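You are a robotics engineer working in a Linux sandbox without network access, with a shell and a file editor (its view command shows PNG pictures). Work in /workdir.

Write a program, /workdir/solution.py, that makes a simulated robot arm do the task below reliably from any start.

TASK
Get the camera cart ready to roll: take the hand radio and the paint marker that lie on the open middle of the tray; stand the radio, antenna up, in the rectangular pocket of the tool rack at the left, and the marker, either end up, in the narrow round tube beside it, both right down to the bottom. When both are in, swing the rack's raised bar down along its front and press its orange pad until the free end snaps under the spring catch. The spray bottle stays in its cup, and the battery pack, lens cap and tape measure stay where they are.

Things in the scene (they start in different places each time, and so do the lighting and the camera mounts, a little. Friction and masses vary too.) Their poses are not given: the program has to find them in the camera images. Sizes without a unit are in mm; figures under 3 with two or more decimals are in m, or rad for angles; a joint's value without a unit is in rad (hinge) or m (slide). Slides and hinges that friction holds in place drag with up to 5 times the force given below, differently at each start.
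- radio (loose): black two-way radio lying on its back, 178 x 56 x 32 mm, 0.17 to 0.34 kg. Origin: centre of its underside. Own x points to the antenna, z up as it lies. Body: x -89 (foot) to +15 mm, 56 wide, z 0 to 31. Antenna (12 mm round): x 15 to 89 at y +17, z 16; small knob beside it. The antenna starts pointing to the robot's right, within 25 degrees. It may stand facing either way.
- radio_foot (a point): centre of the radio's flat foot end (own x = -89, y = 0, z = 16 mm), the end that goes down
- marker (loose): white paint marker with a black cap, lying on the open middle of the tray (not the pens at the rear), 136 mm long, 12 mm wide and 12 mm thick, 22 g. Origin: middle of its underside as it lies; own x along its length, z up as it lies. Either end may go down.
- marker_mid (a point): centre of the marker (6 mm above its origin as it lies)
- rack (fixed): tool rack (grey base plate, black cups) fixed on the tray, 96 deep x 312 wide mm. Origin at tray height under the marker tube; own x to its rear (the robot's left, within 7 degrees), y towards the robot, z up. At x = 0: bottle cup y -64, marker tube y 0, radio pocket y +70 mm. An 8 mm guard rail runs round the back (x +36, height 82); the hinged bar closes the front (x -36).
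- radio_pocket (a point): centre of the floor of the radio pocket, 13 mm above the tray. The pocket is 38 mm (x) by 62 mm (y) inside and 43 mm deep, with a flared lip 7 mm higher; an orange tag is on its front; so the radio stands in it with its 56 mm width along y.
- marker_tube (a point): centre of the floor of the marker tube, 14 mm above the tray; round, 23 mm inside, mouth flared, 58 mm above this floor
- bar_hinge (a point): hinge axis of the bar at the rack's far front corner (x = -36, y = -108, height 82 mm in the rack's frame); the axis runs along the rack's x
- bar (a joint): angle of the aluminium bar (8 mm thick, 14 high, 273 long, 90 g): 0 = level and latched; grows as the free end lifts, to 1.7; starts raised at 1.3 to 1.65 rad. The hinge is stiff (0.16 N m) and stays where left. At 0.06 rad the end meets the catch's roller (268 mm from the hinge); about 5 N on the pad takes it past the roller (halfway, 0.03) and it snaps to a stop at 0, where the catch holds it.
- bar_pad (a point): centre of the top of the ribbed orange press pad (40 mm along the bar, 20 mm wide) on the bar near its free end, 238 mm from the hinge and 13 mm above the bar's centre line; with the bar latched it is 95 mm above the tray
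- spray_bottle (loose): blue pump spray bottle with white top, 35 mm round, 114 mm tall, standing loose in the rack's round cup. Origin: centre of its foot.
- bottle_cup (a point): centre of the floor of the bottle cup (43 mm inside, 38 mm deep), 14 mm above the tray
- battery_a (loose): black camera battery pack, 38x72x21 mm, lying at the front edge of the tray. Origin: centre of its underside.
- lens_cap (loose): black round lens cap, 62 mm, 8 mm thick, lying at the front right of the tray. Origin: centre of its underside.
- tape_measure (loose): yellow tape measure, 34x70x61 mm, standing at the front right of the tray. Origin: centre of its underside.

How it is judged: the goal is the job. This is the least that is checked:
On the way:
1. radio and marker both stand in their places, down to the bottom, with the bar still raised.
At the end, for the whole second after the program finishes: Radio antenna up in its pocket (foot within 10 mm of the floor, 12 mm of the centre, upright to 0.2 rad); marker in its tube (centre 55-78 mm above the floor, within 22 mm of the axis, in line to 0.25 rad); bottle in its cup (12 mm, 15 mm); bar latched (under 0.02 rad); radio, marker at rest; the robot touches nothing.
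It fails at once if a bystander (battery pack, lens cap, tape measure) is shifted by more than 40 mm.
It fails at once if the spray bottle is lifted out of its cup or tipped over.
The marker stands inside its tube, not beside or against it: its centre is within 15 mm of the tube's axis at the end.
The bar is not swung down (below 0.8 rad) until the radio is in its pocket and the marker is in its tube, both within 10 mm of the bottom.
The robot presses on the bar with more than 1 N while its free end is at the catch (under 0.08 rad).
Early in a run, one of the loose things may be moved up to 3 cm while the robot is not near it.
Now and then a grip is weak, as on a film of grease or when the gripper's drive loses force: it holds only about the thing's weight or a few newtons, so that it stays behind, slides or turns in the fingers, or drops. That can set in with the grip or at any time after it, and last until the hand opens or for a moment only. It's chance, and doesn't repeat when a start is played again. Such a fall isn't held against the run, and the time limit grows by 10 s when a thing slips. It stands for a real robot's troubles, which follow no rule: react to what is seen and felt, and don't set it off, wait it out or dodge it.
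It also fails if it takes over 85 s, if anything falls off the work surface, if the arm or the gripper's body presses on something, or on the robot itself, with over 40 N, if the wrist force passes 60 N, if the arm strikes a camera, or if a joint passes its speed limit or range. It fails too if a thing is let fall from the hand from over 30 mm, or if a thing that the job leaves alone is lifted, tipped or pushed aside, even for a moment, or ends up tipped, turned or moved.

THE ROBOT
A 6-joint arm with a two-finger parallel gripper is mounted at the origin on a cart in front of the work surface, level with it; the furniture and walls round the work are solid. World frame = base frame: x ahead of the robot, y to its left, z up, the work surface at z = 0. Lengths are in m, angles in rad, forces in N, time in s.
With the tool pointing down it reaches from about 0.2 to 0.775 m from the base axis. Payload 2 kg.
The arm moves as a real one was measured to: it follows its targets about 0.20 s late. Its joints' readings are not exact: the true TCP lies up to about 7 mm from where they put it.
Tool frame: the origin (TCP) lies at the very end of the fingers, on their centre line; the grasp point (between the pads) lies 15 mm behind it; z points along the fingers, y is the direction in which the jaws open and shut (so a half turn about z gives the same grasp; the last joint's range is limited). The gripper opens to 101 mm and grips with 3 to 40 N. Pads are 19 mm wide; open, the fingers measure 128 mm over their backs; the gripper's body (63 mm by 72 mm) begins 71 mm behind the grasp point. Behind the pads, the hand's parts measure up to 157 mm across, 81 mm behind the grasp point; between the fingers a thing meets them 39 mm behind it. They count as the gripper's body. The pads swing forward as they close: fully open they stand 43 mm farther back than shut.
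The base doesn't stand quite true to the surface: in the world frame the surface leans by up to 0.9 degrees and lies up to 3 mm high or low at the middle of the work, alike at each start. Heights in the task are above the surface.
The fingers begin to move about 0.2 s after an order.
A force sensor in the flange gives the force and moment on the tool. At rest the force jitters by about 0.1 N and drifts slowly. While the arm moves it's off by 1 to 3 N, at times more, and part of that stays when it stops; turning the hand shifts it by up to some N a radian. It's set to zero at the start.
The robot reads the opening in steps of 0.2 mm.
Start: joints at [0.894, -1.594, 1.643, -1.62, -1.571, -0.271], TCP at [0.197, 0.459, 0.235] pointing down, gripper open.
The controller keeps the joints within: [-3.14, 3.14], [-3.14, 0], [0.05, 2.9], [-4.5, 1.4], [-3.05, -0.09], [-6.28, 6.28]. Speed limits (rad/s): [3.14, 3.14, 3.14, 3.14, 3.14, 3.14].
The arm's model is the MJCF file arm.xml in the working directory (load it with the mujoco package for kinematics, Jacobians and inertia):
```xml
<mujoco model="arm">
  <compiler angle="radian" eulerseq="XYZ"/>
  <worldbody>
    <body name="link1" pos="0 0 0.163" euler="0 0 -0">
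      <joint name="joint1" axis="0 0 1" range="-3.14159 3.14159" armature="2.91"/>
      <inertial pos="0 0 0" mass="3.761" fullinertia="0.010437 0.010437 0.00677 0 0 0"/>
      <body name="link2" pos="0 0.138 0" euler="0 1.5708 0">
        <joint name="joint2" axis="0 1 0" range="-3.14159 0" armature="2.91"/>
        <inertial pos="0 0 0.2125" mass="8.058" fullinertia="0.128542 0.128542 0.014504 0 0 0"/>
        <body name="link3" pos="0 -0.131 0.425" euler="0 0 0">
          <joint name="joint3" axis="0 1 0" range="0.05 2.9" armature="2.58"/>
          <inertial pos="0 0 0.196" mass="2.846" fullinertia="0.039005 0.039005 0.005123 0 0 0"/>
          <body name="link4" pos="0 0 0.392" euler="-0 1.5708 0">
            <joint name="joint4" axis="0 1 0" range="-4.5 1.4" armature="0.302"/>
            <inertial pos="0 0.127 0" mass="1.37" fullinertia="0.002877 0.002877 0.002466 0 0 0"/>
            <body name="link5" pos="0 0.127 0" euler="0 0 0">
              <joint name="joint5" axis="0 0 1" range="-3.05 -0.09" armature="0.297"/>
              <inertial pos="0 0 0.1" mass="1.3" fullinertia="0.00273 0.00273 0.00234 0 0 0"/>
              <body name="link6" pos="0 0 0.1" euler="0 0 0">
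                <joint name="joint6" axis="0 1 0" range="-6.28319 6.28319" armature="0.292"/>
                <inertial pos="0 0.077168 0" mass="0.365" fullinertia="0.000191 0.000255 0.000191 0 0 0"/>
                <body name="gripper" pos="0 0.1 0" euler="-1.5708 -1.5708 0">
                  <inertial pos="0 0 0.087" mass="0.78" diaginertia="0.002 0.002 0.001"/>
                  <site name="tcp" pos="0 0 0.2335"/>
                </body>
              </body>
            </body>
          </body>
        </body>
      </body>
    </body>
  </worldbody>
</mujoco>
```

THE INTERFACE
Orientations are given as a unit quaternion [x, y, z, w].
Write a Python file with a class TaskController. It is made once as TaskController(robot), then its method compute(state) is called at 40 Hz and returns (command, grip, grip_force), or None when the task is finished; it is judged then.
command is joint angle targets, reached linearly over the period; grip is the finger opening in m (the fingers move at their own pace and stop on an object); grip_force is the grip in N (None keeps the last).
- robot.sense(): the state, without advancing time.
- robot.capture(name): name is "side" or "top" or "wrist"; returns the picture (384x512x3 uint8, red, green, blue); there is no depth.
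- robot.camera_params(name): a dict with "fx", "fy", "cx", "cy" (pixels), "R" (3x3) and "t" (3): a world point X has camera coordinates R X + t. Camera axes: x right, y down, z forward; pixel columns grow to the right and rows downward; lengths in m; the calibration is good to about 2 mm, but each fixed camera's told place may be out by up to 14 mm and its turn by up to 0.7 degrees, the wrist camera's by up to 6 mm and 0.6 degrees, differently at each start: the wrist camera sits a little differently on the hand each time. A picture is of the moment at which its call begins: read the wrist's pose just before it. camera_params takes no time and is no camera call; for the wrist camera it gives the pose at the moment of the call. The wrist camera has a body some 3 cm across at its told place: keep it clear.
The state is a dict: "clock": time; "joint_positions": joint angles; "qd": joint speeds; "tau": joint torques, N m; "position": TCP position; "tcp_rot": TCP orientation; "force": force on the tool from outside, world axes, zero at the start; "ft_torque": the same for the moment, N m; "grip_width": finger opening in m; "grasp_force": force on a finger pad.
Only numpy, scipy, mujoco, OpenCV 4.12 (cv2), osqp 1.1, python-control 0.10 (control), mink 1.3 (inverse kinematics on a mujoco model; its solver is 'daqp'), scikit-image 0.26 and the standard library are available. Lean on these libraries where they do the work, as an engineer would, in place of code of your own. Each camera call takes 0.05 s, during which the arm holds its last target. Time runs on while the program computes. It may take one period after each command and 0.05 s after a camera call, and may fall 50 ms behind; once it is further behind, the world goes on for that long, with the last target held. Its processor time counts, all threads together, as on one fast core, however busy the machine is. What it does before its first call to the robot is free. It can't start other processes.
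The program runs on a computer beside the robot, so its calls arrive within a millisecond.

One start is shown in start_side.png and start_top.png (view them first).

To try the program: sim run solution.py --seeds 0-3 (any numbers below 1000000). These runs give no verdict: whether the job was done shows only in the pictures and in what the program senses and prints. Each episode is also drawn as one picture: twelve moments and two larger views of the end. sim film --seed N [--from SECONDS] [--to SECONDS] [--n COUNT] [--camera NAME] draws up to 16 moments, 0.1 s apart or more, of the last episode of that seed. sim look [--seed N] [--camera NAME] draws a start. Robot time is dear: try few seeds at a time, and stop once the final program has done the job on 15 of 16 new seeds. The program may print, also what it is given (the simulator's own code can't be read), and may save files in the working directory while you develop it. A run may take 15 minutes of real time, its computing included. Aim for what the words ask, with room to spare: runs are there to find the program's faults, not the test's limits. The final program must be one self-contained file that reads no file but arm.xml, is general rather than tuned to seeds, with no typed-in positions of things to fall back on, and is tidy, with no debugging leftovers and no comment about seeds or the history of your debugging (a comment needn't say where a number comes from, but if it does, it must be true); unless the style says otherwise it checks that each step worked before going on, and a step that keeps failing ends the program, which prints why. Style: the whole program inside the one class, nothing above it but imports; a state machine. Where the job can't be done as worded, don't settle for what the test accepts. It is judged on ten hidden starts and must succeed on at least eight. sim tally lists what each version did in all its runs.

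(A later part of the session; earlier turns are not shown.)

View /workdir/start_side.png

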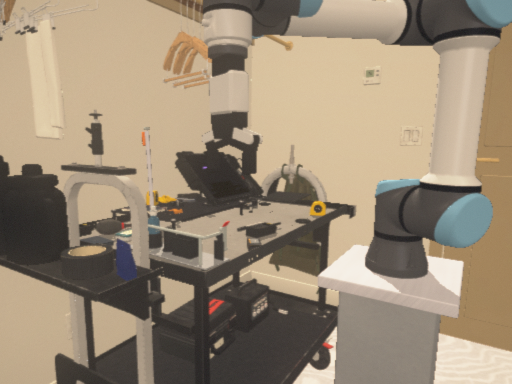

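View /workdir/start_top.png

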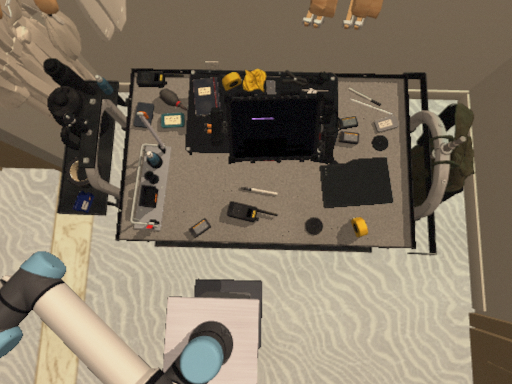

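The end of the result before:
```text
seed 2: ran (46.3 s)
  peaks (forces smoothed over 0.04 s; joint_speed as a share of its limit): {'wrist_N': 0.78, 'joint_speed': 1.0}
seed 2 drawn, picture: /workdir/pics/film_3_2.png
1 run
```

```bash
cd /workdir; cat > dev/v.py <<'E'
import cv2,numpy as np,pickle,glob
from scipy.spatial.transform import Rotation as Ro
np.set_printoptions(precision=4,suppress=True,linewidth=160)
def load(n,i=-1): return pickle.load(open(sorted(glob.glob('/workdir/dev/%s_*.pkl'%n))[i],'rb'))
def sheet(ims,cols,fn='/tmp/t.png',sc=1,labels=None):
    ims=[cv2.resize(np.ascontiguousarray(i[...,::-1]),None,fx=sc,fy=sc,interpolation=cv2.INTER_CUBIC) for i in ims]
    if labels:
        for i,l in zip(ims,labels): cv2.putText(i,str(l),(5,18),0,.6,(0,255,0),2)
    while len(ims)%cols: ims.append(ims[0]*0)
    cv2.imwrite(fn,np.vstack([np.hstack(ims[i:i+cols]) for i in range(0,len(ims),cols)]))
E
cd dev; python -c "
from v import *
log,sh=load('p1')
w=[s for s in sh if s['cam']=='wrist'][1:]
sheet([s['im'] for s in w[:12]],3,labels=[s['tag'] for s in w[:12]])
sheet([s['im'] for s in w[12:]],3,'/tmp/s.png',labels=[s['tag'] for s in w[12:]])
for st,q,w in log[-42:-22]: print(st['clock'],(st['joint_positions']-log[-1][1])*1000,(q-log[-1][1])[2]*1000)
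for st,q,w in log[::12]: print(round(st['clock'],2),abs(st['qd']).max().round(2),st['force'],st['grip_width'],w)
"
```

View /tmp/t.png

View /tmp/s.png

View /workdir/pics/film_3_2.png

```text
43.8 [ 0.0547  2.5261  5.4669 -8.0709  0.0049  0.0612] 5.464789817639426
43.825 [ 0.0547  2.5141  5.4309 -8.0469  0.0169  0.0612] 5.464789817639426
43.85 [-0.0173  2.5741  5.5149 -8.0349 -0.0071  0.0012] 0.0
44.025 [ 0.0187  2.5141  5.4669 -7.9749 -0.0071  0.0252] 0.0
44.05 [-0.0053  2.5021  5.4429 -7.9149  0.0049 -0.0108] 0.0
44.075 [ 0.0187  2.4301  5.2749 -7.4949  0.0049  0.0252] 0.0
44.1 [ 0.0067  2.1901  4.7229 -6.6669 -0.0311 -0.0108] 0.0
44.125 [-0.0413  1.8781  4.0869 -5.7909 -0.0071  0.0012] 0.0
44.15 [-0.0053  1.6141  3.3669 -4.8429  0.0289  0.0132] 0.0
44.175 [ 0.0067  1.3141  2.7909 -4.0149 -0.0071  0.0252] 0.0
44.2 [ 0.0067  1.0381  2.2029 -3.2949  0.0049 -0.0108] 0.0
44.225 [-0.0293  0.8221  1.8429 -2.6829 -0.0551 -0.0228] 0.0
44.25 [ 0.0067  0.6421  1.4109 -2.1789  0.0409  0.0012] 0.0
44.275 [ 0.0187  0.5101  1.0989 -1.7109  0.0409  0.0492] 0.0
44.3 [ 0.0187  0.3901  0.9189 -1.3389 -0.0071  0.0132] 0.0
44.325 [ 0.0067  0.3181  0.7029 -1.0869 -0.0071 -0.0108] 0.0
44.35 [ 0.0307  0.2821  0.5709 -0.8949  0.0049  0.0252] 0.0
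44.375 [ 0.0067  0.1861  0.4389 -0.6549 -0.0191 -0.0108] 0.0
44.4 [ 0.0067  0.1861  0.3669 -0.5709  0.0049  0.0252] 0.0
44.425 [ 0.0067  0.0541  0.2469 -0.4389  0.0049  0.0252] 0.0
0.0 0.0 [0. 0. 0.] 0.10089000000000001 0.101
0.45 0.07 [ 0.1956  0.3848 -0.3728] 0.10089000000000001 0.101
0.75 0.46 [ 0.307  -0.0123 -0.8817] 0.10089000000000001 0.101
1.05 0.98 [ 0.1596 -0.1385  0.181 ] 0.10089000000000001 0.101
1.35 1.33 [-1.6915 -0.1441 -2.0813] 0.10089000000000001 0.101
1.65 1.15 [-0.1225  0.3029 -0.202 ] 0.10089000000000001 0.101
1.95 0.56 [-1.2674  0.3648 -0.4276] 0.10089000000000001 0.101
2.25 0.09 [-1.051   0.4467  0.24  ] 0.10089000000000001 0.101
2.55 0.1 [-1.1068  0.293  -0.1701] 0.10089000000000001 0.101
2.85 0.31 [-1.5553  0.7109 -0.4002] 0.10089000000000001 0.101
3.15 0.4 [ 0.9831 -0.6284  1.1617] 0.10089000000000001 0.101
3.45 0.29 [-0.3184  1.0306  0.0565] 0.10089000000000001 0.101
3.75 0.08 [-0.7148  0.1734  0.6218] 0.10089000000000001 0.101
4.05 0.01 [ 0.3524 -0.5016  0.2565] 0.10089000000000001 0.101
4.35 0.0 [ 0.1262 -0.2583  0.5467] 0.10089000000000001 0.101
4.7 0.05 [ 0.2819 -0.5208  1.1789] 0.10089000000000001 0.101
5.0 0.27 [-0.5023  0.5287 -1.7814] 0.10089000000000001 0.101
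5.3 0.45 [-0.3513  0.7933 -0.7429] 0.10089000000000001 0.101
5.6 0.42 [0.0051 1.0897 0.2827] 0.10089000000000001 0.101
5.9 0.18 [ 0.013  -0.3474 -0.0361] 0.10089000000000001 0.101
6.2 0.02 [ 0.7057  0.3548 -0.1456] 0.10089000000000001 0.101
6.5 0.0 [ 0.399  -0.3497 -0.3752] 0.10089000000000001 0.101
6.85 0.01 [ 0.7697 -0.3511  0.155 ] 0.10089000000000001 0.101
7.15 0.1 [1.4172 0.1311 0.5245] 0.10089000000000001 0.101
7.45 0.21 [ 0.7705 -0.6337 -0.4979] 0.10089000000000001 0.101
7.75 0.21 [ 0.6976 -0.2343 -1.2887] 0.10089000000000001 0.101
8.05 0.12 [0.675  0.5879 0.3174] 0.10089000000000001 0.101
8.35 0.02 [ 0.4874 -0.0588 -0.2543] 0.10089000000000001 0.101
8.65 0.0 [ 0.9581 -0.522  -0.5157] 0.10089000000000001 0.101
9.0 0.0 [ 0.9215 -0.5348 -0.584 ] 0.10089000000000001 0.101
9.3 0.42 [ 1.1216 -1.1255 -0.6038] 0.10089000000000001 0.101
9.6 1.75 [ 1.041  -3.3882 -1.4987] 0.10089000000000001 0.101
9.9 3.14 [-0.6335 -2.5987 -0.4053] 0.10089000000000001 0.101
10.2 2.42 [-2.3576 -2.3408 -0.3302] 0.10089000000000001 0.101
10.5 0.58 [-2.2358 -0.9254 -0.3381] 0.10089000000000001 0.101
10.8 0.04 [-1.2716 -1.3409 -0.2408] 0.10089000000000001 0.101
11.1 0.0 [-1.2587 -1.5672 -0.7546] 0.10089000000000001 0.101
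11.45 0.1 [-1.8053 -1.9232 -0.65  ] 0.10089000000000001 0.101
11.75 0.51 [-1.244  -0.7093  0.0014] 0.10089000000000001 0.101
12.05 0.75 [-1.6843 -1.2663 -0.5131] 0.10089000000000001 0.101
12.35 0.62 [-1.3172 -1.0159  0.2559] 0.10089000000000001 0.101
12.65 0.26 [-1.8412 -1.602   0.3986] 0.10089000000000001 0.101
12.95 0.03 [-1.8064 -1.6475 -0.0884] 0.10089000000000001 0.101
13.25 0.0 [-2.2997 -1.1609  0.1369] 0.10089000000000001 0.101
13.6 0.08 [-2.1982 -1.3776 -0.289 ] 0.10089000000000001 0.101
13.9 1.2 [-0.8434  0.5541  0.9924] 0.10089000000000001 0.101
14.2 2.64 [-1.6816 -0.8642  0.4738] 0.10089000000000001 0.101
14.5 2.56 [-0.4194 -1.2802 -0.5736] 0.10089000000000001 0.101
14.8 1.25 [-0.879  -0.7266  0.0133] 0.10089000000000001 0.101
15.1 0.2 [-1.225   1.2637  0.015 ] 0.10089000000000001 0.101
15.4 0.01 [0.3594 0.6026 0.2737] 0.10089000000000001 0.101
15.75 0.0 [0.0361 0.8171 0.1996] 0.10089000000000001 0.101
16.05 0.05 [-0.1045  0.8039  0.7458] 0.10089000000000001 0.101
16.35 0.15 [1.3123 0.5223 0.913 ] 0.10089000000000001 0.101
16.65 0.19 [ 0.7732 -0.101  -0.1424] 0.10089000000000001 0.101
16.95 0.13 [ 0.7864 -0.3541  0.1577] 0.10089000000000001 0.101
17.25 0.04 [ 0.3528  0.3403 -0.4573] 0.10089000000000001 0.101
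17.55 0.0 [ 0.1184  0.5332 -0.6013] 0.10089000000000001 0.101
17.85 0.0 [ 0.3661  0.2329 -0.5238] 0.10089000000000001 0.101
18.2 0.03 [0.4127 0.4677 0.4258] 0.10089000000000001 0.101
18.5 0.18 [ 0.6733  1.701  -0.2286] 0.10089000000000001 0.101
18.8 0.3 [0.9035 0.7981 1.0318] 0.10089000000000001 0.101
19.1 0.27 [ 0.232  -0.2786 -0.2165] 0.10089000000000001 0.101
19.4 0.12 [ 0.0809 -0.4891 -0.4883] 0.10089000000000001 0.101
19.7 0.01 [-0.3697 -0.2157 -0.0627] 0.10089000000000001 0.101
20.0 0.0 [ 0.0682  0.0209 -0.2042] 0.10089000000000001 0.101
20.35 0.04 [ 0.1016 -0.4398 -0.3044] 0.10089000000000001 0.101
20.65 0.62 [ 0.6665  1.2039 -0.6901] 0.10089000000000001 0.101
20.95 1.61 [ 0.5527 -2.1682 -0.9372] 0.10089000000000001 0.101
21.25 2.23 [-2.7176  0.3819 -1.1037] 0.10089000000000001 0.101
21.55 1.43 [-0.8965 -0.8471 -1.3174] 0.10089000000000001 0.101
21.85 0.24 [-1.2634 -2.1374 -0.9151] 0.10089000000000001 0.101
22.15 0.01 [-1.2336 -1.6502 -0.4973] 0.10089000000000001 0.101
22.5 0.0 [-1.4721 -1.8321 -0.7309] 0.10089000000000001 0.101
22.8 0.08 [-1.9422 -2.0605 -0.0249] 0.10089000000000001 0.101
23.1 0.27 [-2.1377 -2.1034 -0.2018] 0.10089000000000001 0.101
23.4 0.4 [-1.6093 -0.4162  0.0466] 0.10089000000000001 0.101
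23.7 0.32 [-1.0716 -1.1663  0.6588] 0.10089000000000001 0.101
24.0 0.09 [-1.6064 -1.2967 -0.5186] 0.10089000000000001 0.101
24.3 0.01 [-1.1716 -1.2951  0.161 ] 0.10089000000000001 0.101
24.6 0.0 [-1.1555 -1.5786  0.251 ] 0.10089000000000001 0.101
24.95 0.28 [-0.6212 -0.7462 -0.0362] 0.10089000000000001 0.101
25.25 1.55 [-0.8749 -1.5626 -1.2589] 0.10089000000000001 0.101
25.55 2.37 [-0.9383 -1.3575  0.1917] 0.10089000000000001 0.101
25.85 1.69 [-0.3044 -1.6295 -0.377 ] 0.10089000000000001 0.101
26.15 0.61 [-0.2719 -0.524  -0.833 ] 0.10089000000000001 0.101
26.45 0.06 [-0.0567 -0.7404 -0.4281] 0.10089000000000001 0.101
26.75 0.0 [-0.2887 -1.5207 -0.1182] 0.10089000000000001 0.101
27.1 0.0 [-0.2547 -1.1902 -0.0444] 0.10089000000000001 0.09
27.4 0.0 [-0.5412 -1.3682  0.0455] 0.09006 0.09
27.7 0.0 [-0.5974 -1.5591 -0.0245] 0.09006 0.08
28.1 0.0 [-0.4642 -1.1422 -0.0583] 0.08037000000000001 0.08
28.4 0.0 [-0.3828 -0.9997 -0.4057] 0.07999 0.08
28.8 0.0 [-0.3136 -1.4266 -0.092 ] 0.07999 0.07
29.1 0.0 [-0.1658 -1.2072 -0.0306] 0.06992000000000001 0.07
29.4 0.0 [-0.3161 -1.0812 -0.0462] 0.06992000000000001 0.07
29.8 0.0 [-0.3676 -1.2319 -0.1601] 0.06992000000000001 0.056
30.1 0.0 [-0.4145 -1.1985 -0.1614] 0.05605 0.056
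30.4 0.0 [-0.2882 -1.5213 -0.2491] 0.05605 0.04
30.8 0.0 [-0.4642 -1.2569 -0.1458] 0.04465 0.04
31.1 0.0 [-0.432  -1.258  -0.0784] 0.04009 0.04
31.5 0.0 [-0.6216 -1.4133 -0.0896] 0.04009 0.025
31.8 0.0 [-0.3227 -1.4062 -0.0797] 0.02508 0.025
32.1 0.0 [-0.5587 -1.2697 -0.1568] 0.02508 0.025
32.5 0.0 [-0.6114 -1.2917 -0.3087] 0.02508 0.012
32.8 0.0 [-0.7152 -1.2535  0.1762] 0.011970000000000001 0.012
33.1 0.0 [-0.8513 -1.3607  0.0116] 0.011970000000000001 0
33.5 0.0 [-0.6279 -1.2749  0.0312] 0.0009500000000000001 0
33.8 0.0 [-0.3576 -1.3552  0.1569] -0.0 0
34.2 0.0 [-0.3598 -1.3142 -0.0808] -0.0 0.07
34.5 0.75 [ 0.2157 -0.0727 -1.0838] 0.024130000000000002 0.07
34.8 1.99 [ 2.1131 -1.8862 -0.2899] 0.062130000000000005 0.07
35.1 1.9 [-0.7636 -1.5192 -2.1539] 0.06992000000000001 0.07
35.4 0.61 [-2.1308 -0.2499 -0.7827] 0.06992000000000001 0.07
35.7 0.34 [-1.4293 -1.3494 -1.9287] 0.06992000000000001 0.07
36.0 1.48 [-1.2903 -1.3051  0.3342] 0.06992000000000001 0.07
36.3 2.1 [-3.1188 -0.7314 -1.494 ] 0.06992000000000001 0.07
36.6 1.37 [-2.0577 -0.6779 -0.9349] 0.06992000000000001 0.07
36.9 0.24 [-2.7212 -0.4324 -0.7877] 0.06992000000000001 0.07
37.2 0.01 [-2.5591 -0.3044 -0.3272] 0.06992000000000001 0.07
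37.65 0.0 [-2.354  -0.0089 -0.2112] 0.06992000000000001 0.07
37.95 0.1 [-3.283  -0.8637  1.1235] 0.06992000000000001 0.07
38.25 0.29 [-4.1916 -1.4932  1.5093] 0.06992000000000001 0.07
38.55 0.35 [-2.6166  0.5711 -0.6099] 0.06992000000000001 0.07
38.85 0.17 [-2.6969 -0.4172 -0.6035] 0.06992000000000001 0.07
39.15 0.02 [-2.4649  0.0488 -0.6282] 0.06992000000000001 0.07
39.45 0.0 [-2.675  -0.9241 -0.3547] 0.06992000000000001 0.07
39.9 0.0 [-2.9936 -0.5872 -0.5989] 0.06992000000000001 0.07
40.2 0.07 [-2.6854 -1.2693  0.2935] 0.06992000000000001 0.07
40.5 0.14 [-3.8658  0.3793 -0.5279] 0.06992000000000001 0.07
40.8 0.12 [-2.289   0.869   0.2758] 0.06992000000000001 0.07
41.1 0.04 [-2.8586 -0.527  -0.0177] 0.06992000000000001 0.07
41.4 0.0 [-2.4234 -0.1313  0.3557] 0.06992000000000001 0.07
41.7 0.0 [-2.473  -0.1865  0.0962] 0.06992000000000001 0.07
42.15 0.07 [-2.465  -0.0529 -0.4398] 0.06992000000000001 0.07
42.45 0.36 [-2.3946  0.5405  0.3184] 0.06992000000000001 0.07
42.75 0.46 [-3.1939  1.2787 -1.0749] 0.06992000000000001 0.07
43.05 0.28 [-1.732   0.1826  0.4099] 0.06992000000000001 0.07
43.35 0.05 [-2.1724 -0.368  -0.5503] 0.06992000000000001 0.07
43.65 0.0 [-2.2948  0.7979 -0.218 ] 0.06992000000000001 0.07
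44.1 0.03 [-1.8076  0.3866 -0.0664] 0.06992000000000001 0.07
44.4 0.01 [-2.5618  0.1946 -0.3148] 0.06992000000000001 0.07
44.7 0.0 [-2.5906  0.1541 -0.4346] 0.06992000000000001 0.07
```

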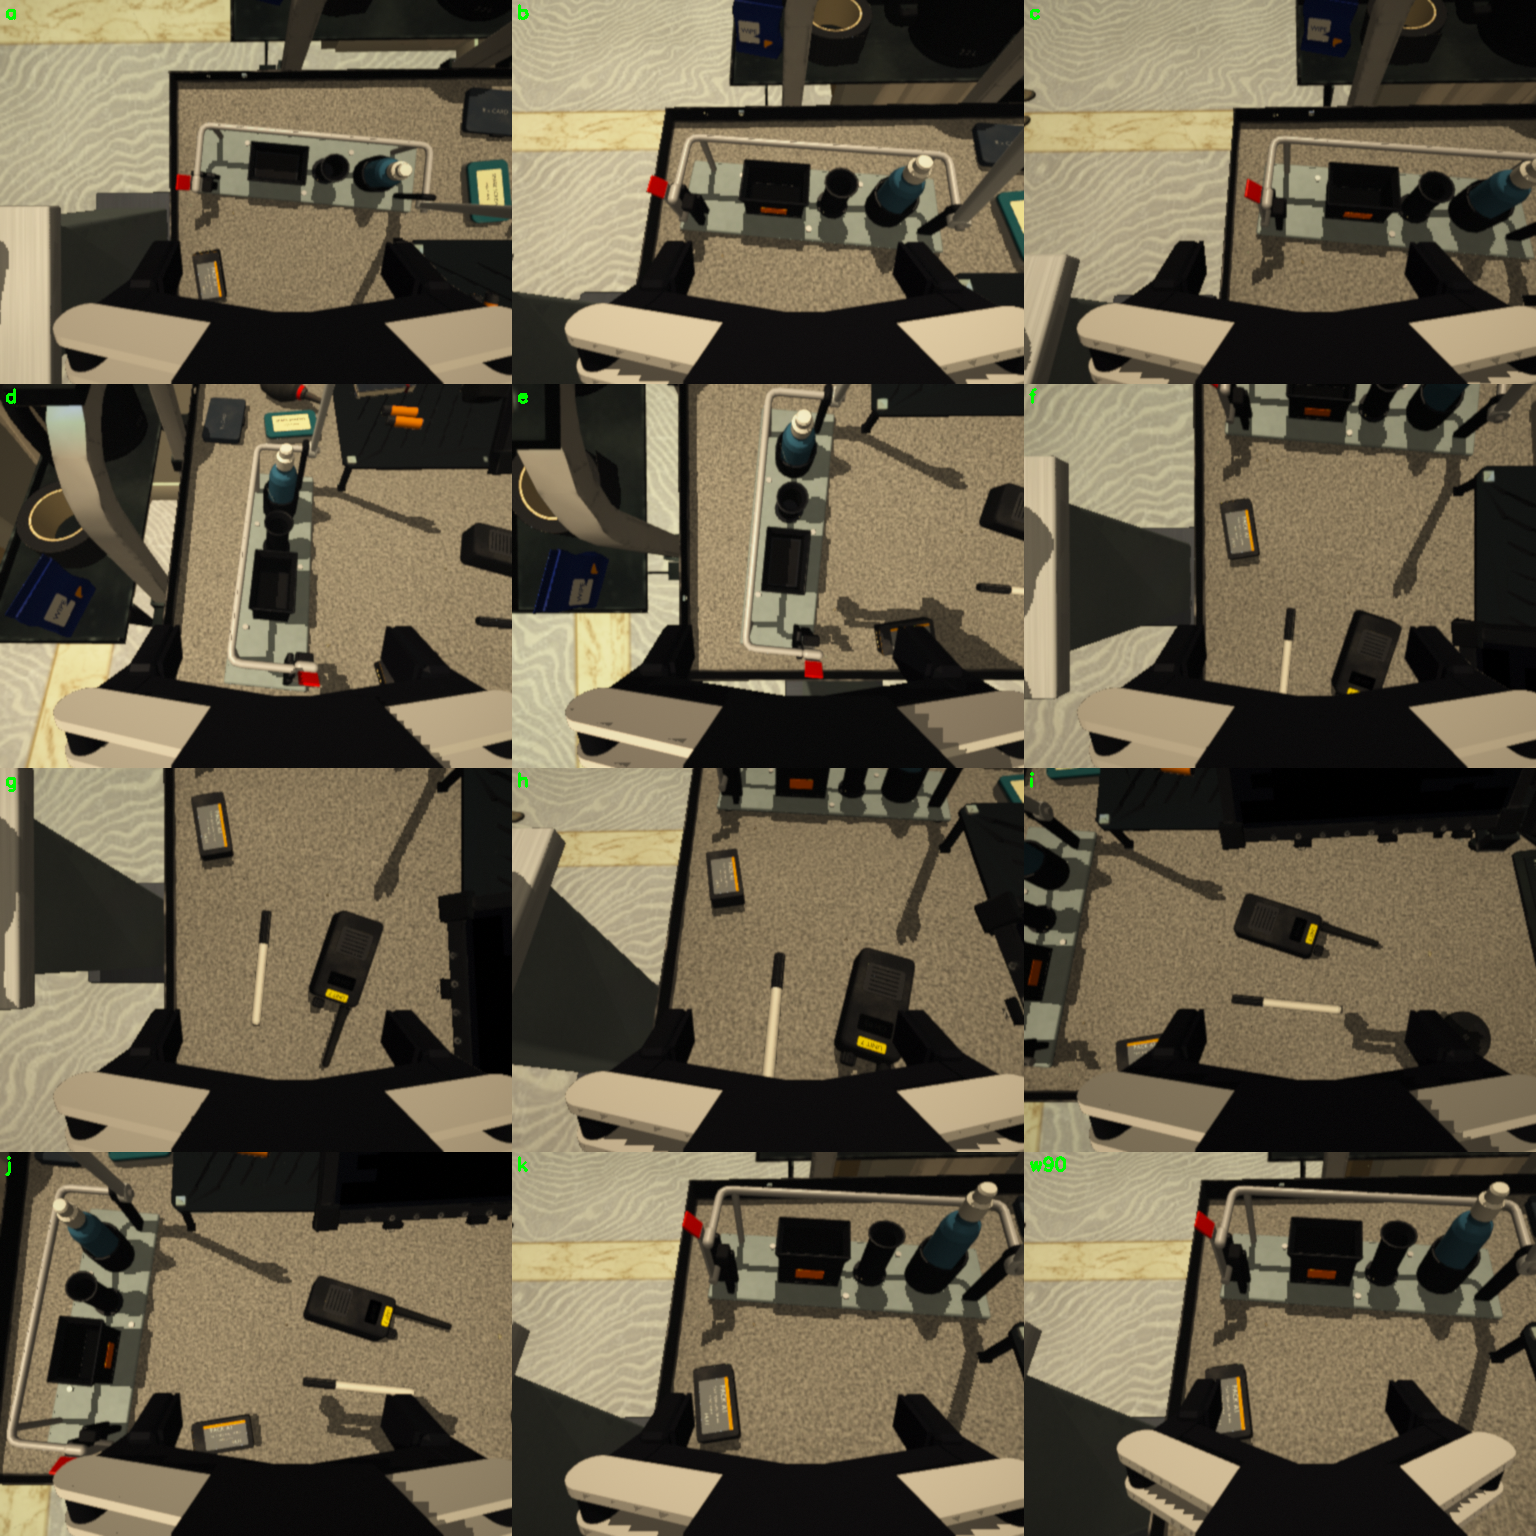

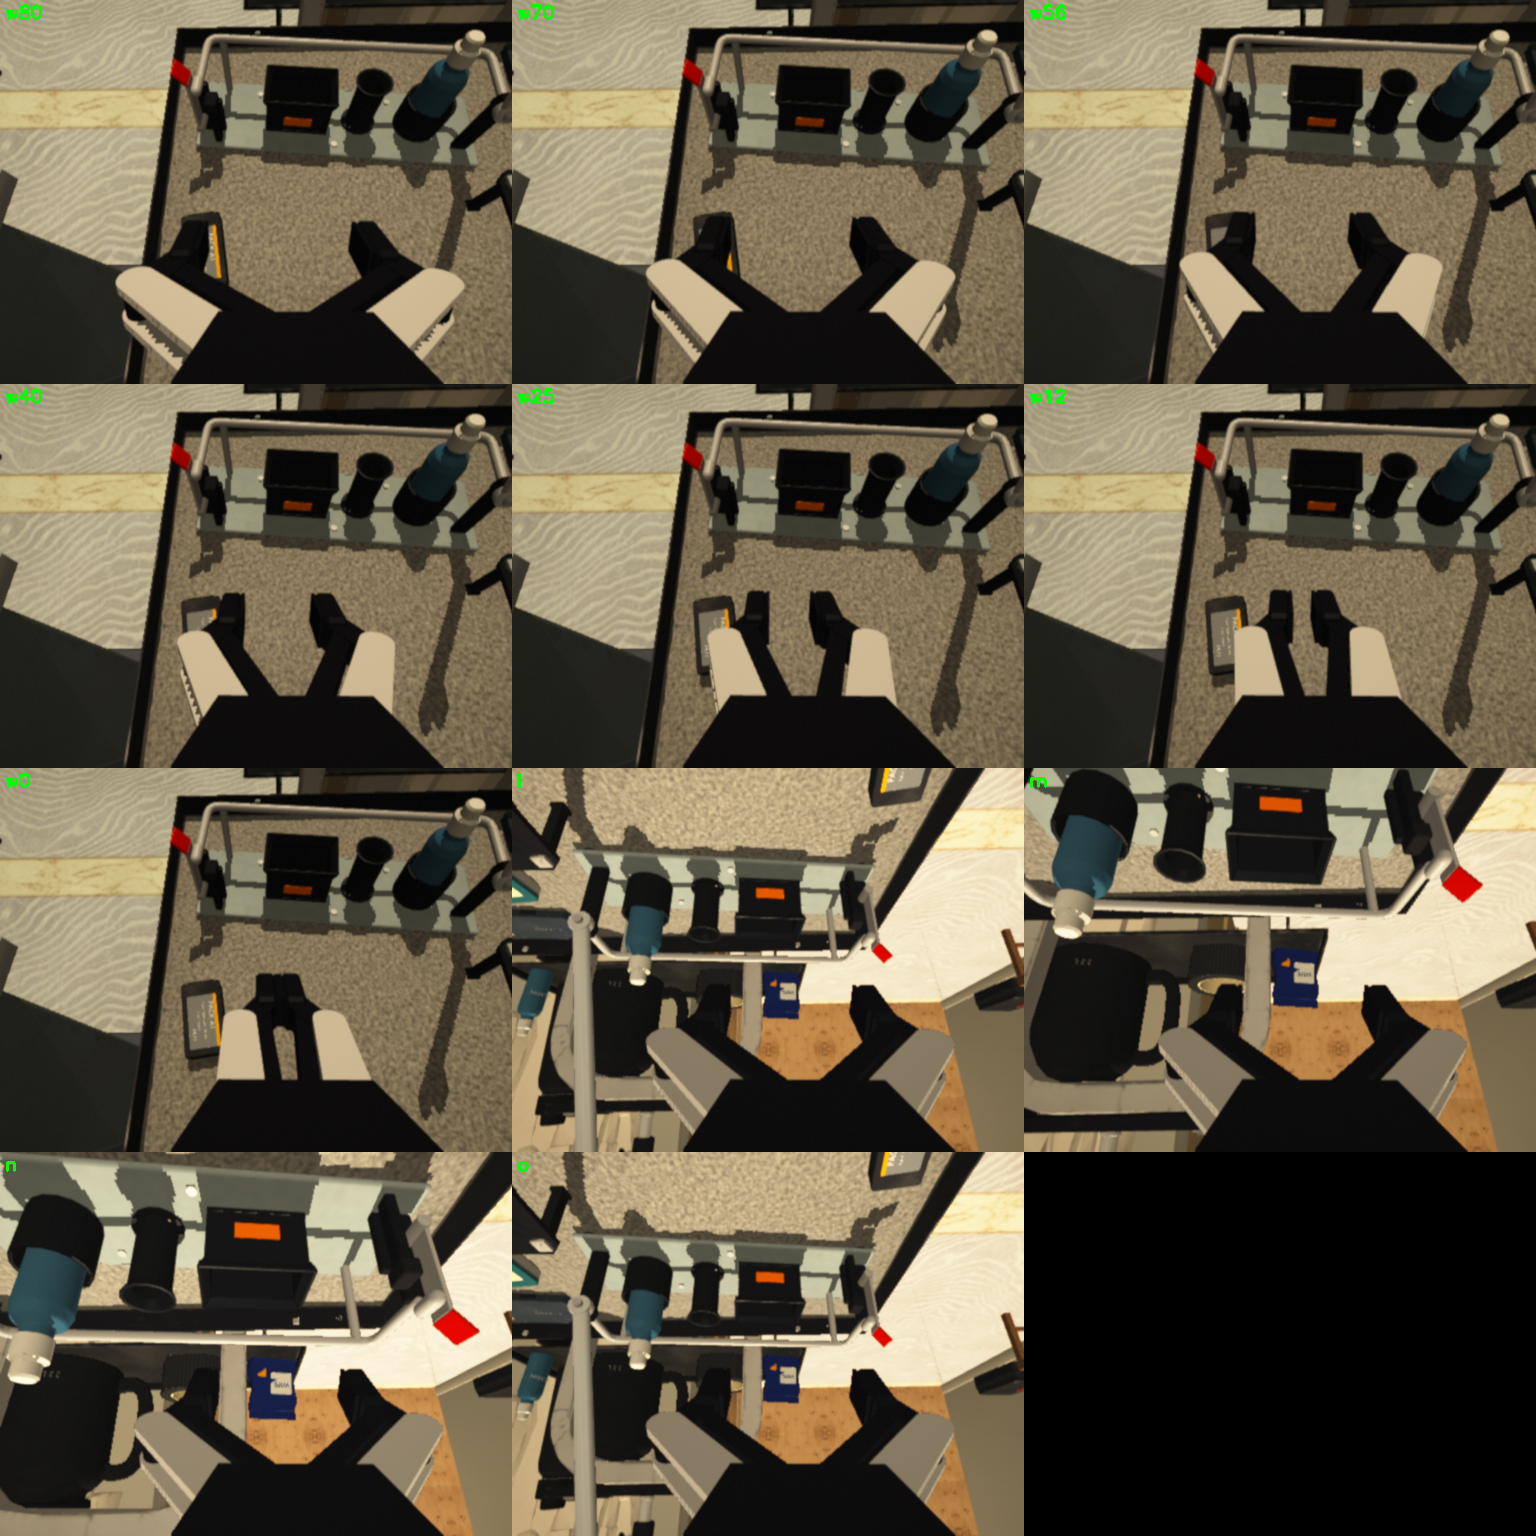

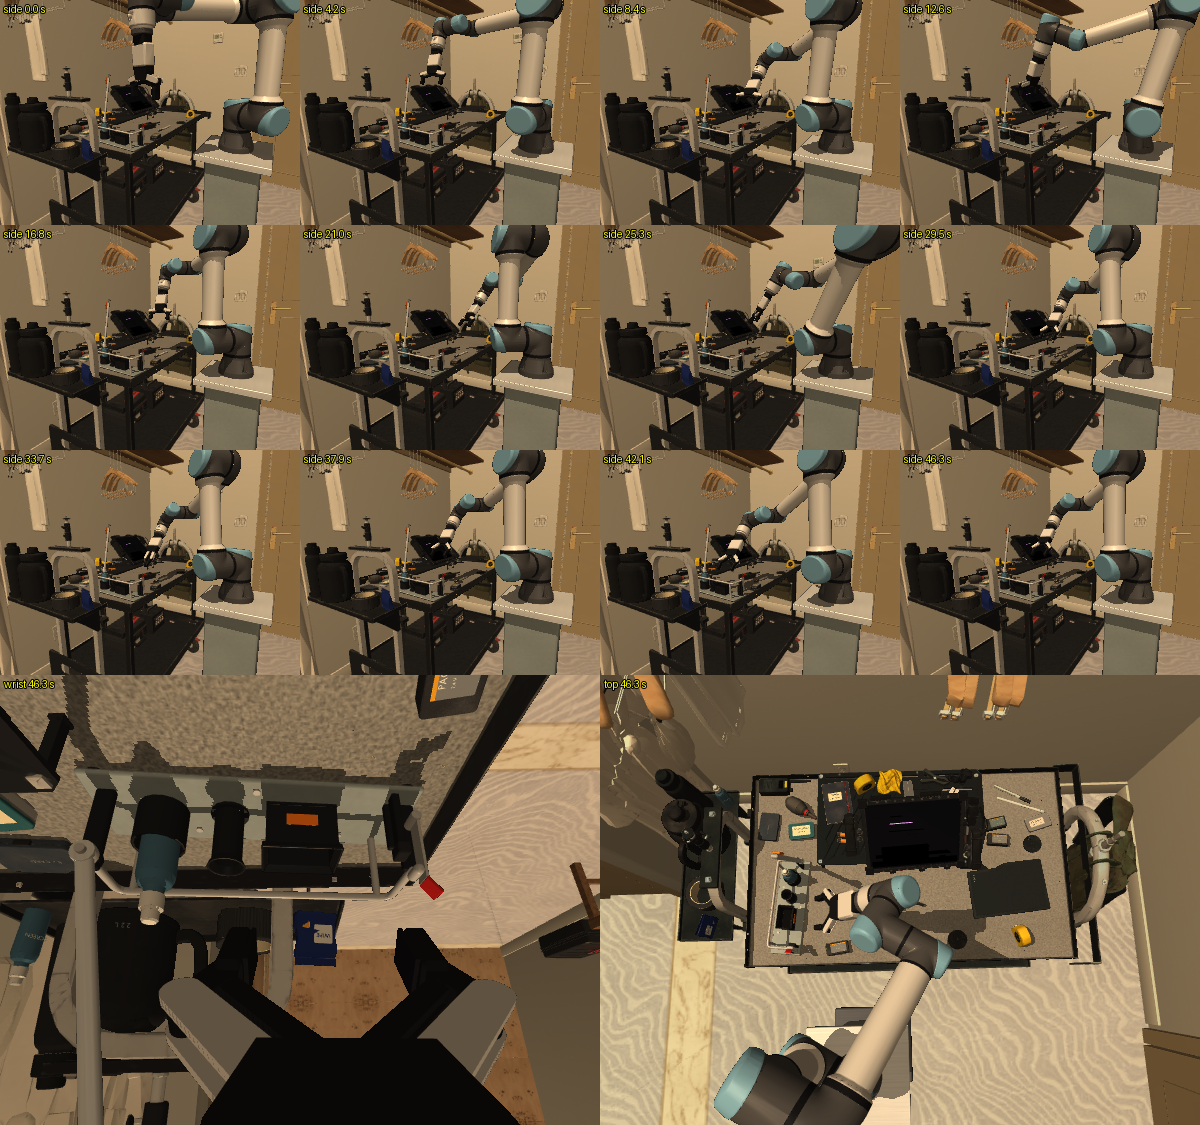

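```bash
cd /workdir/dev; cat >> v.py <<'E'
def zoom(im,x0,y0,x1,y1,sc,gam=.55):
    c=(255*(im[y0:y1,x0:x1]/255.)**gam).astype(np.uint8)
    c=cv2.resize(c,None,fx=sc,fy=sc,interpolation=cv2.INTER_CUBIC)
    for x in range((x0+19)//20*20,x1,20):
        X=int((x-x0+.5)*sc); cv2.line(c,(X,0),(X,8),(0,255,0));cv2.putText(c,str(x),(X-12,20),0,.4,(0,255,0))
    for y in range((y0+19)//20*20,y1,20):
        Y=int((y-y0+.5)*sc); cv2.line(c,(0,Y),(8,Y),(0,255,0));cv2.putText(c,str(y),(10,Y+4),0,.4,(0,255,0))
    return c
E
python -c "
from v import *
log,sh=load('p1')
W={s['tag']:s for s in sh if s['cam']=='wrist'}
sheet([zoom(W['k']['im'],160,10,512,190,4),zoom(W['n']['im'],130,20,482,200,4)],1)
sheet([zoom(W['h']['im'],220,160,420,320,4),zoom(W['j']['im'],260,110,460,270,4),zoom(W['w56']['im'],170,180,370,340,4),zoom(W['w12']['im'],170,180,370,340,4)],2,'/tmp/s.png')
"
```

View /tmp/t.png

View /tmp/s.png

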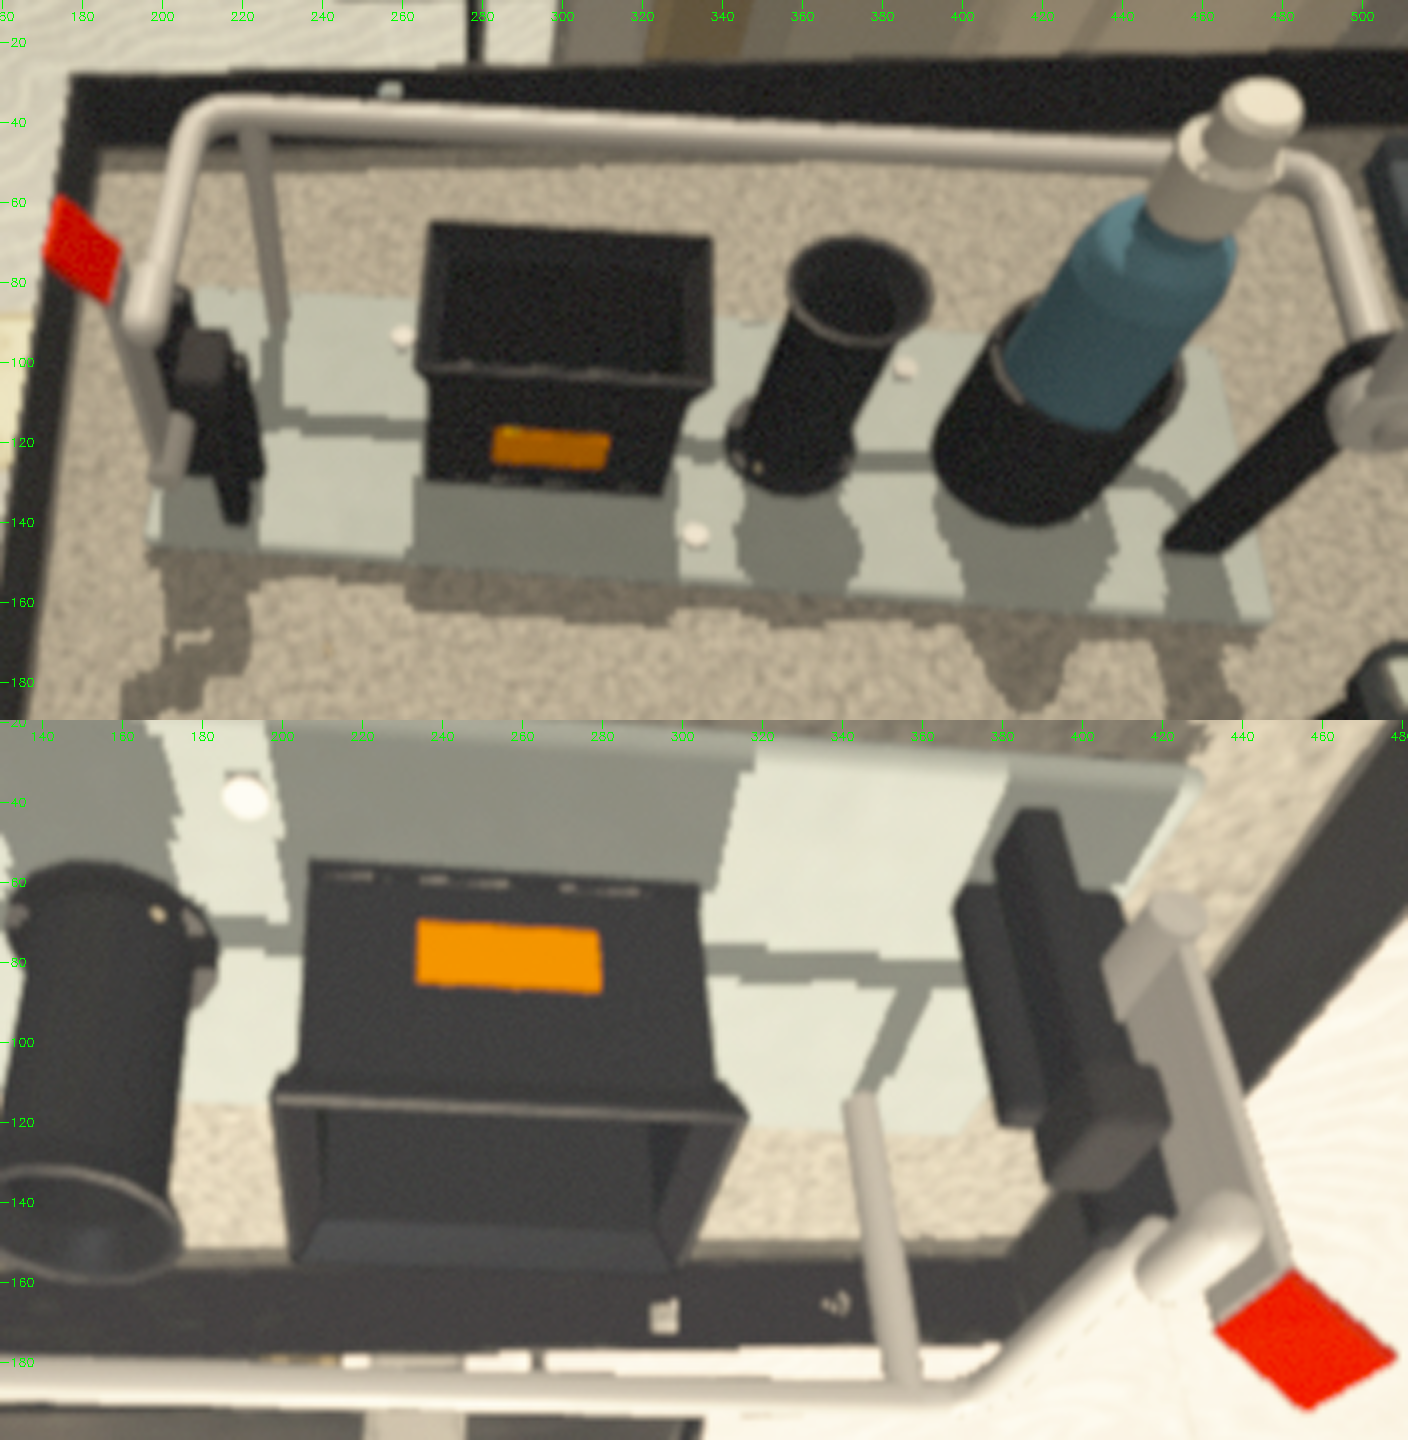

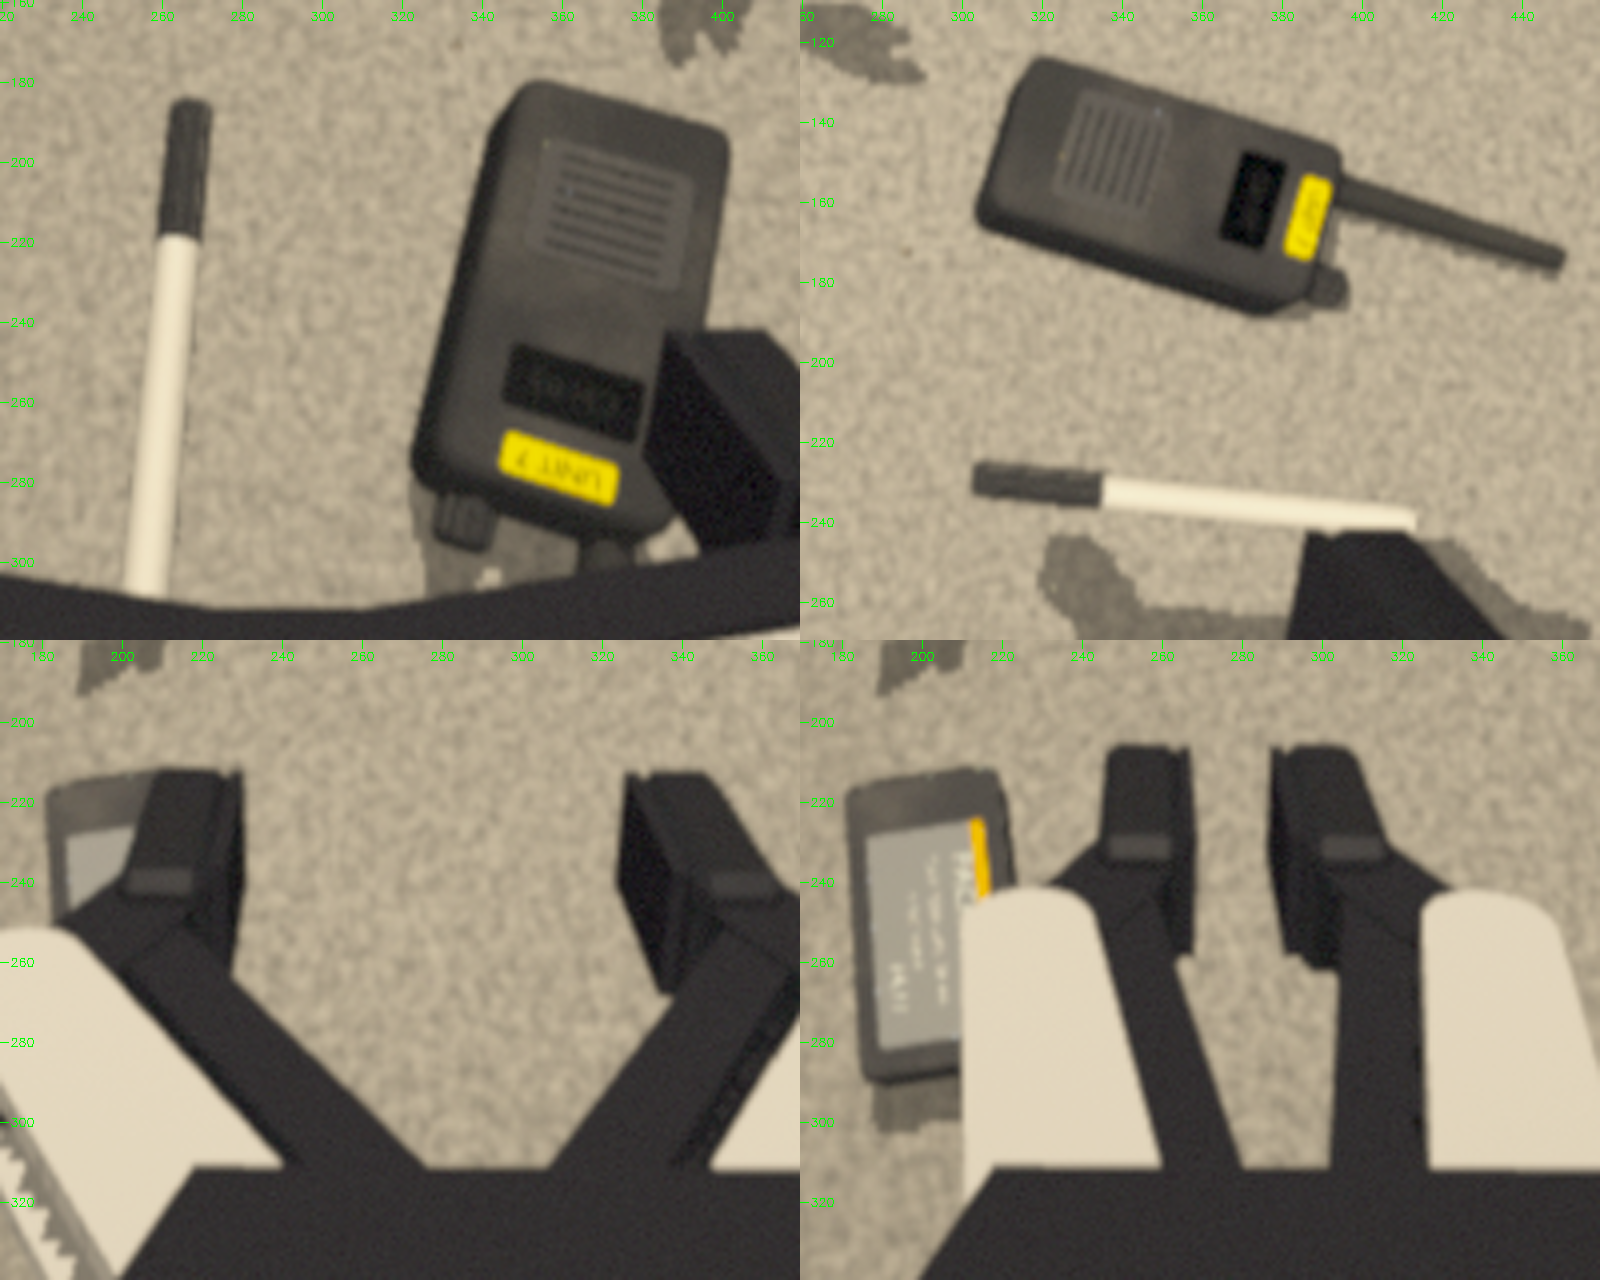

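```bash
cd /workdir/dev; cat > fit0.py <<'E'
from v import *
import mujoco
from scipy.optimize import least_squares
log,sh=load('p1')
W={s['tag']:s for s in sh if s['cam']=='wrist'}
def blobs(im,lo,hi,smin=170):
    h=cv2.cvtColor(im,cv2.COLOR_RGB2HSV); H=(h[...,0].astype(int)+90)%180-90
    m=((H>=lo)&(H<=hi)&(h[...,1]>smin)&(h[...,2]>50)).astype(np.uint8)
    n,l,st,c=cv2.connectedComponentsWithStats(m)
    return [(c[i],st[i,4],np.median(h[l==i],0)) for i in range(1,n) if st[i,4]>15]
for k,s in W.items():
    if k[0]=='w':continue
    print(k,'red',blobs(s['im'],-6,4)); print('   or',blobs(s['im'],5,18,200));print('   ye',blobs(s['im'],19,35,200))
E
python fit0.py
```

```text
start red [(array([494.2034, 297.0847]), np.int32(59), array([  2., 252., 134.]))]
   or []
   ye []
a red [(array([182.2731, 182.0749]), np.int32(227), array([  1., 255., 161.]))]
   or [(array([220.    , 290.7222]), np.int32(18), array([ 17., 226., 157.])), (array([488.4286, 303.75  ]), np.int32(28), array([ 14. , 234. , 123.5]))]
   ye [(array([217.3529, 277.7647]), np.int32(51), array([ 19., 255., 218.]))]
b red [(array([145.2189, 186.3107]), np.int32(338), array([  0., 255., 172.]))]
   or [(array([254.7143,  43.0857]), np.int32(35), array([ 15., 247., 100.])), (array([261.1806, 210.1548]), np.int32(155), array([ 11., 255., 109.]))]
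   ye []
c red [(array([228.9218, 190.8912]), np.int32(294), array([  0., 255., 151.]))]
   or [(array([311.9756,  41.2683]), np.int32(41), array([ 15., 249.,  83.])), (array([333.1895, 214.9673]), np.int32(153), array([ 10., 255.,  96.]))]
   ye []
d red [(array([299.2105,   7.2368]), np.int32(76), array([  2. , 235.5, 160. ])), (array([308.4021, 294.6958]), np.int32(286), array([  1., 255., 164.]))]
   or [(array([406.308,  32.609]), np.int32(578), array([ 15. , 255. , 195.5])), (array([ 78.5714, 208.2619]), np.int32(42), array([ 15.5, 246. ,  89.5]))]
   ye []
e red [(array([301.2037, 285.7006]), np.int32(324), array([  0., 255., 180.]))]
   or [(array([ 81.5   , 185.6667]), np.int32(36), array([ 15.5, 246. ,  81.5])), (array([411.5862, 240.5172]), np.int32(29), array([ 17., 230.,  92.])), (array([381.5, 245. ]), np.int32(22), array([ 17. , 239.5, 102. ]))]
   ye []
f red [(array([191.1875,   1.0625]), np.int32(16), array([  1.5, 240. , 104. ]))]
   or [(array([293.1491,  27.3106]), np.int32(161), array([ 10., 255.,  73.]))]
   ye [(array([225.1895, 145.    ]), np.int32(95), array([ 19., 255., 217.])), (array([327.5522, 306.791 ]), np.int32(67), array([ 24., 255., 154.]))]
g red []
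   or []
   ye [(array([222.3243,  56.5586]), np.int32(111), array([ 20., 255., 214.])), (array([336.319 , 227.3905]), np.int32(210), array([ 25. , 255. , 192.5]))]
h red []
   or [(array([288.9248,  15.5   ]), np.int32(226), array([ 10., 255., 100.]))]
   ye [(array([222.9125, 105.95  ]), np.int32(80), array([ 19. , 255. , 218.5])), (array([359.3895, 276.7064]), np.int32(344), array([ 25., 255., 202.]))]
i red []
   or [(array([153.1974,   2.25  ]), np.int32(152), array([ 14., 255., 112.])), (array([ 10.1461, 204.5799]), np.int32(219), array([ 10., 255.,  69.]))]
   ye [(array([287.1117, 165.5419]), np.int32(179), array([ 25., 255., 183.])), (array([118.5696, 273.7595]), np.int32(79), array([ 19., 255., 196.]))]
j red [(array([ 59.9429, 311.6914]), np.int32(175), array([  2., 247., 155.]))]
   or [(array([255.5426,   1.2979]), np.int32(94), array([ 14. , 255. ,  93.5])), (array([108.6182, 202.8242]), np.int32(165), array([ 11., 255.,  85.]))]
   ye [(array([386.523 , 163.8793]), np.int32(174), array([ 24., 255., 208.])), (array([223.6852, 271.9259]), np.int32(108), array([ 20., 255., 225.]))]
k red [(array([179.7093,  72.186 ]), np.int32(344), array([  0., 255., 157.]))]
   or [(array([296.9365, 121.5   ]), np.int32(252), array([ 10., 255., 108.]))]
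   ye [(array([216.3187, 251.0375]), np.int32(160), array([ 20., 255., 228.]))]
l red [(array([369.5272, 184.4728]), np.int32(184), array([  1. , 255. , 222.5]))]
   or [(array([257.5308, 124.9443]), np.int32(341), array([ 12., 255., 222.])), (array([261.3889, 215.4444]), np.int32(18), array([ 17. , 251. , 190.5]))]
   ye [(array([372.398 ,  11.5612]), np.int32(98), array([ 23., 255., 253.]))]
m red [(array([437.4276, 116.1513]), np.int32(760), array([  1., 255., 214.]))]
   or [(array([256.2866,  35.9206]), np.int32(642), array([ 11., 255., 218.])), (array([262.1765, 194.8235]), np.int32(34), array([ 16. , 251.5, 191. ]))]
   ye []
n red [(array([455.4858, 175.0165]), np.int32(846), array([  1., 255., 231.]))]
   or [(array([256.7987,  78.7123]), np.int32(775), array([ 12., 255., 235.])), (array([262.3714, 220.9429]), np.int32(35), array([ 17., 255., 211.]))]
   ye []
o red [(array([369.4301, 184.3011]), np.int32(186), array([  1., 255., 222.]))]
   or [(array([257.449 , 124.8746]), np.int32(343), array([ 12., 255., 222.])), (array([261.3889, 215.4444]), np.int32(18), array([ 16.5, 250. , 190. ]))]
   ye [(array([372.4421,  11.2842]), np.int32(95), array([ 23., 255., 253.]))]
```

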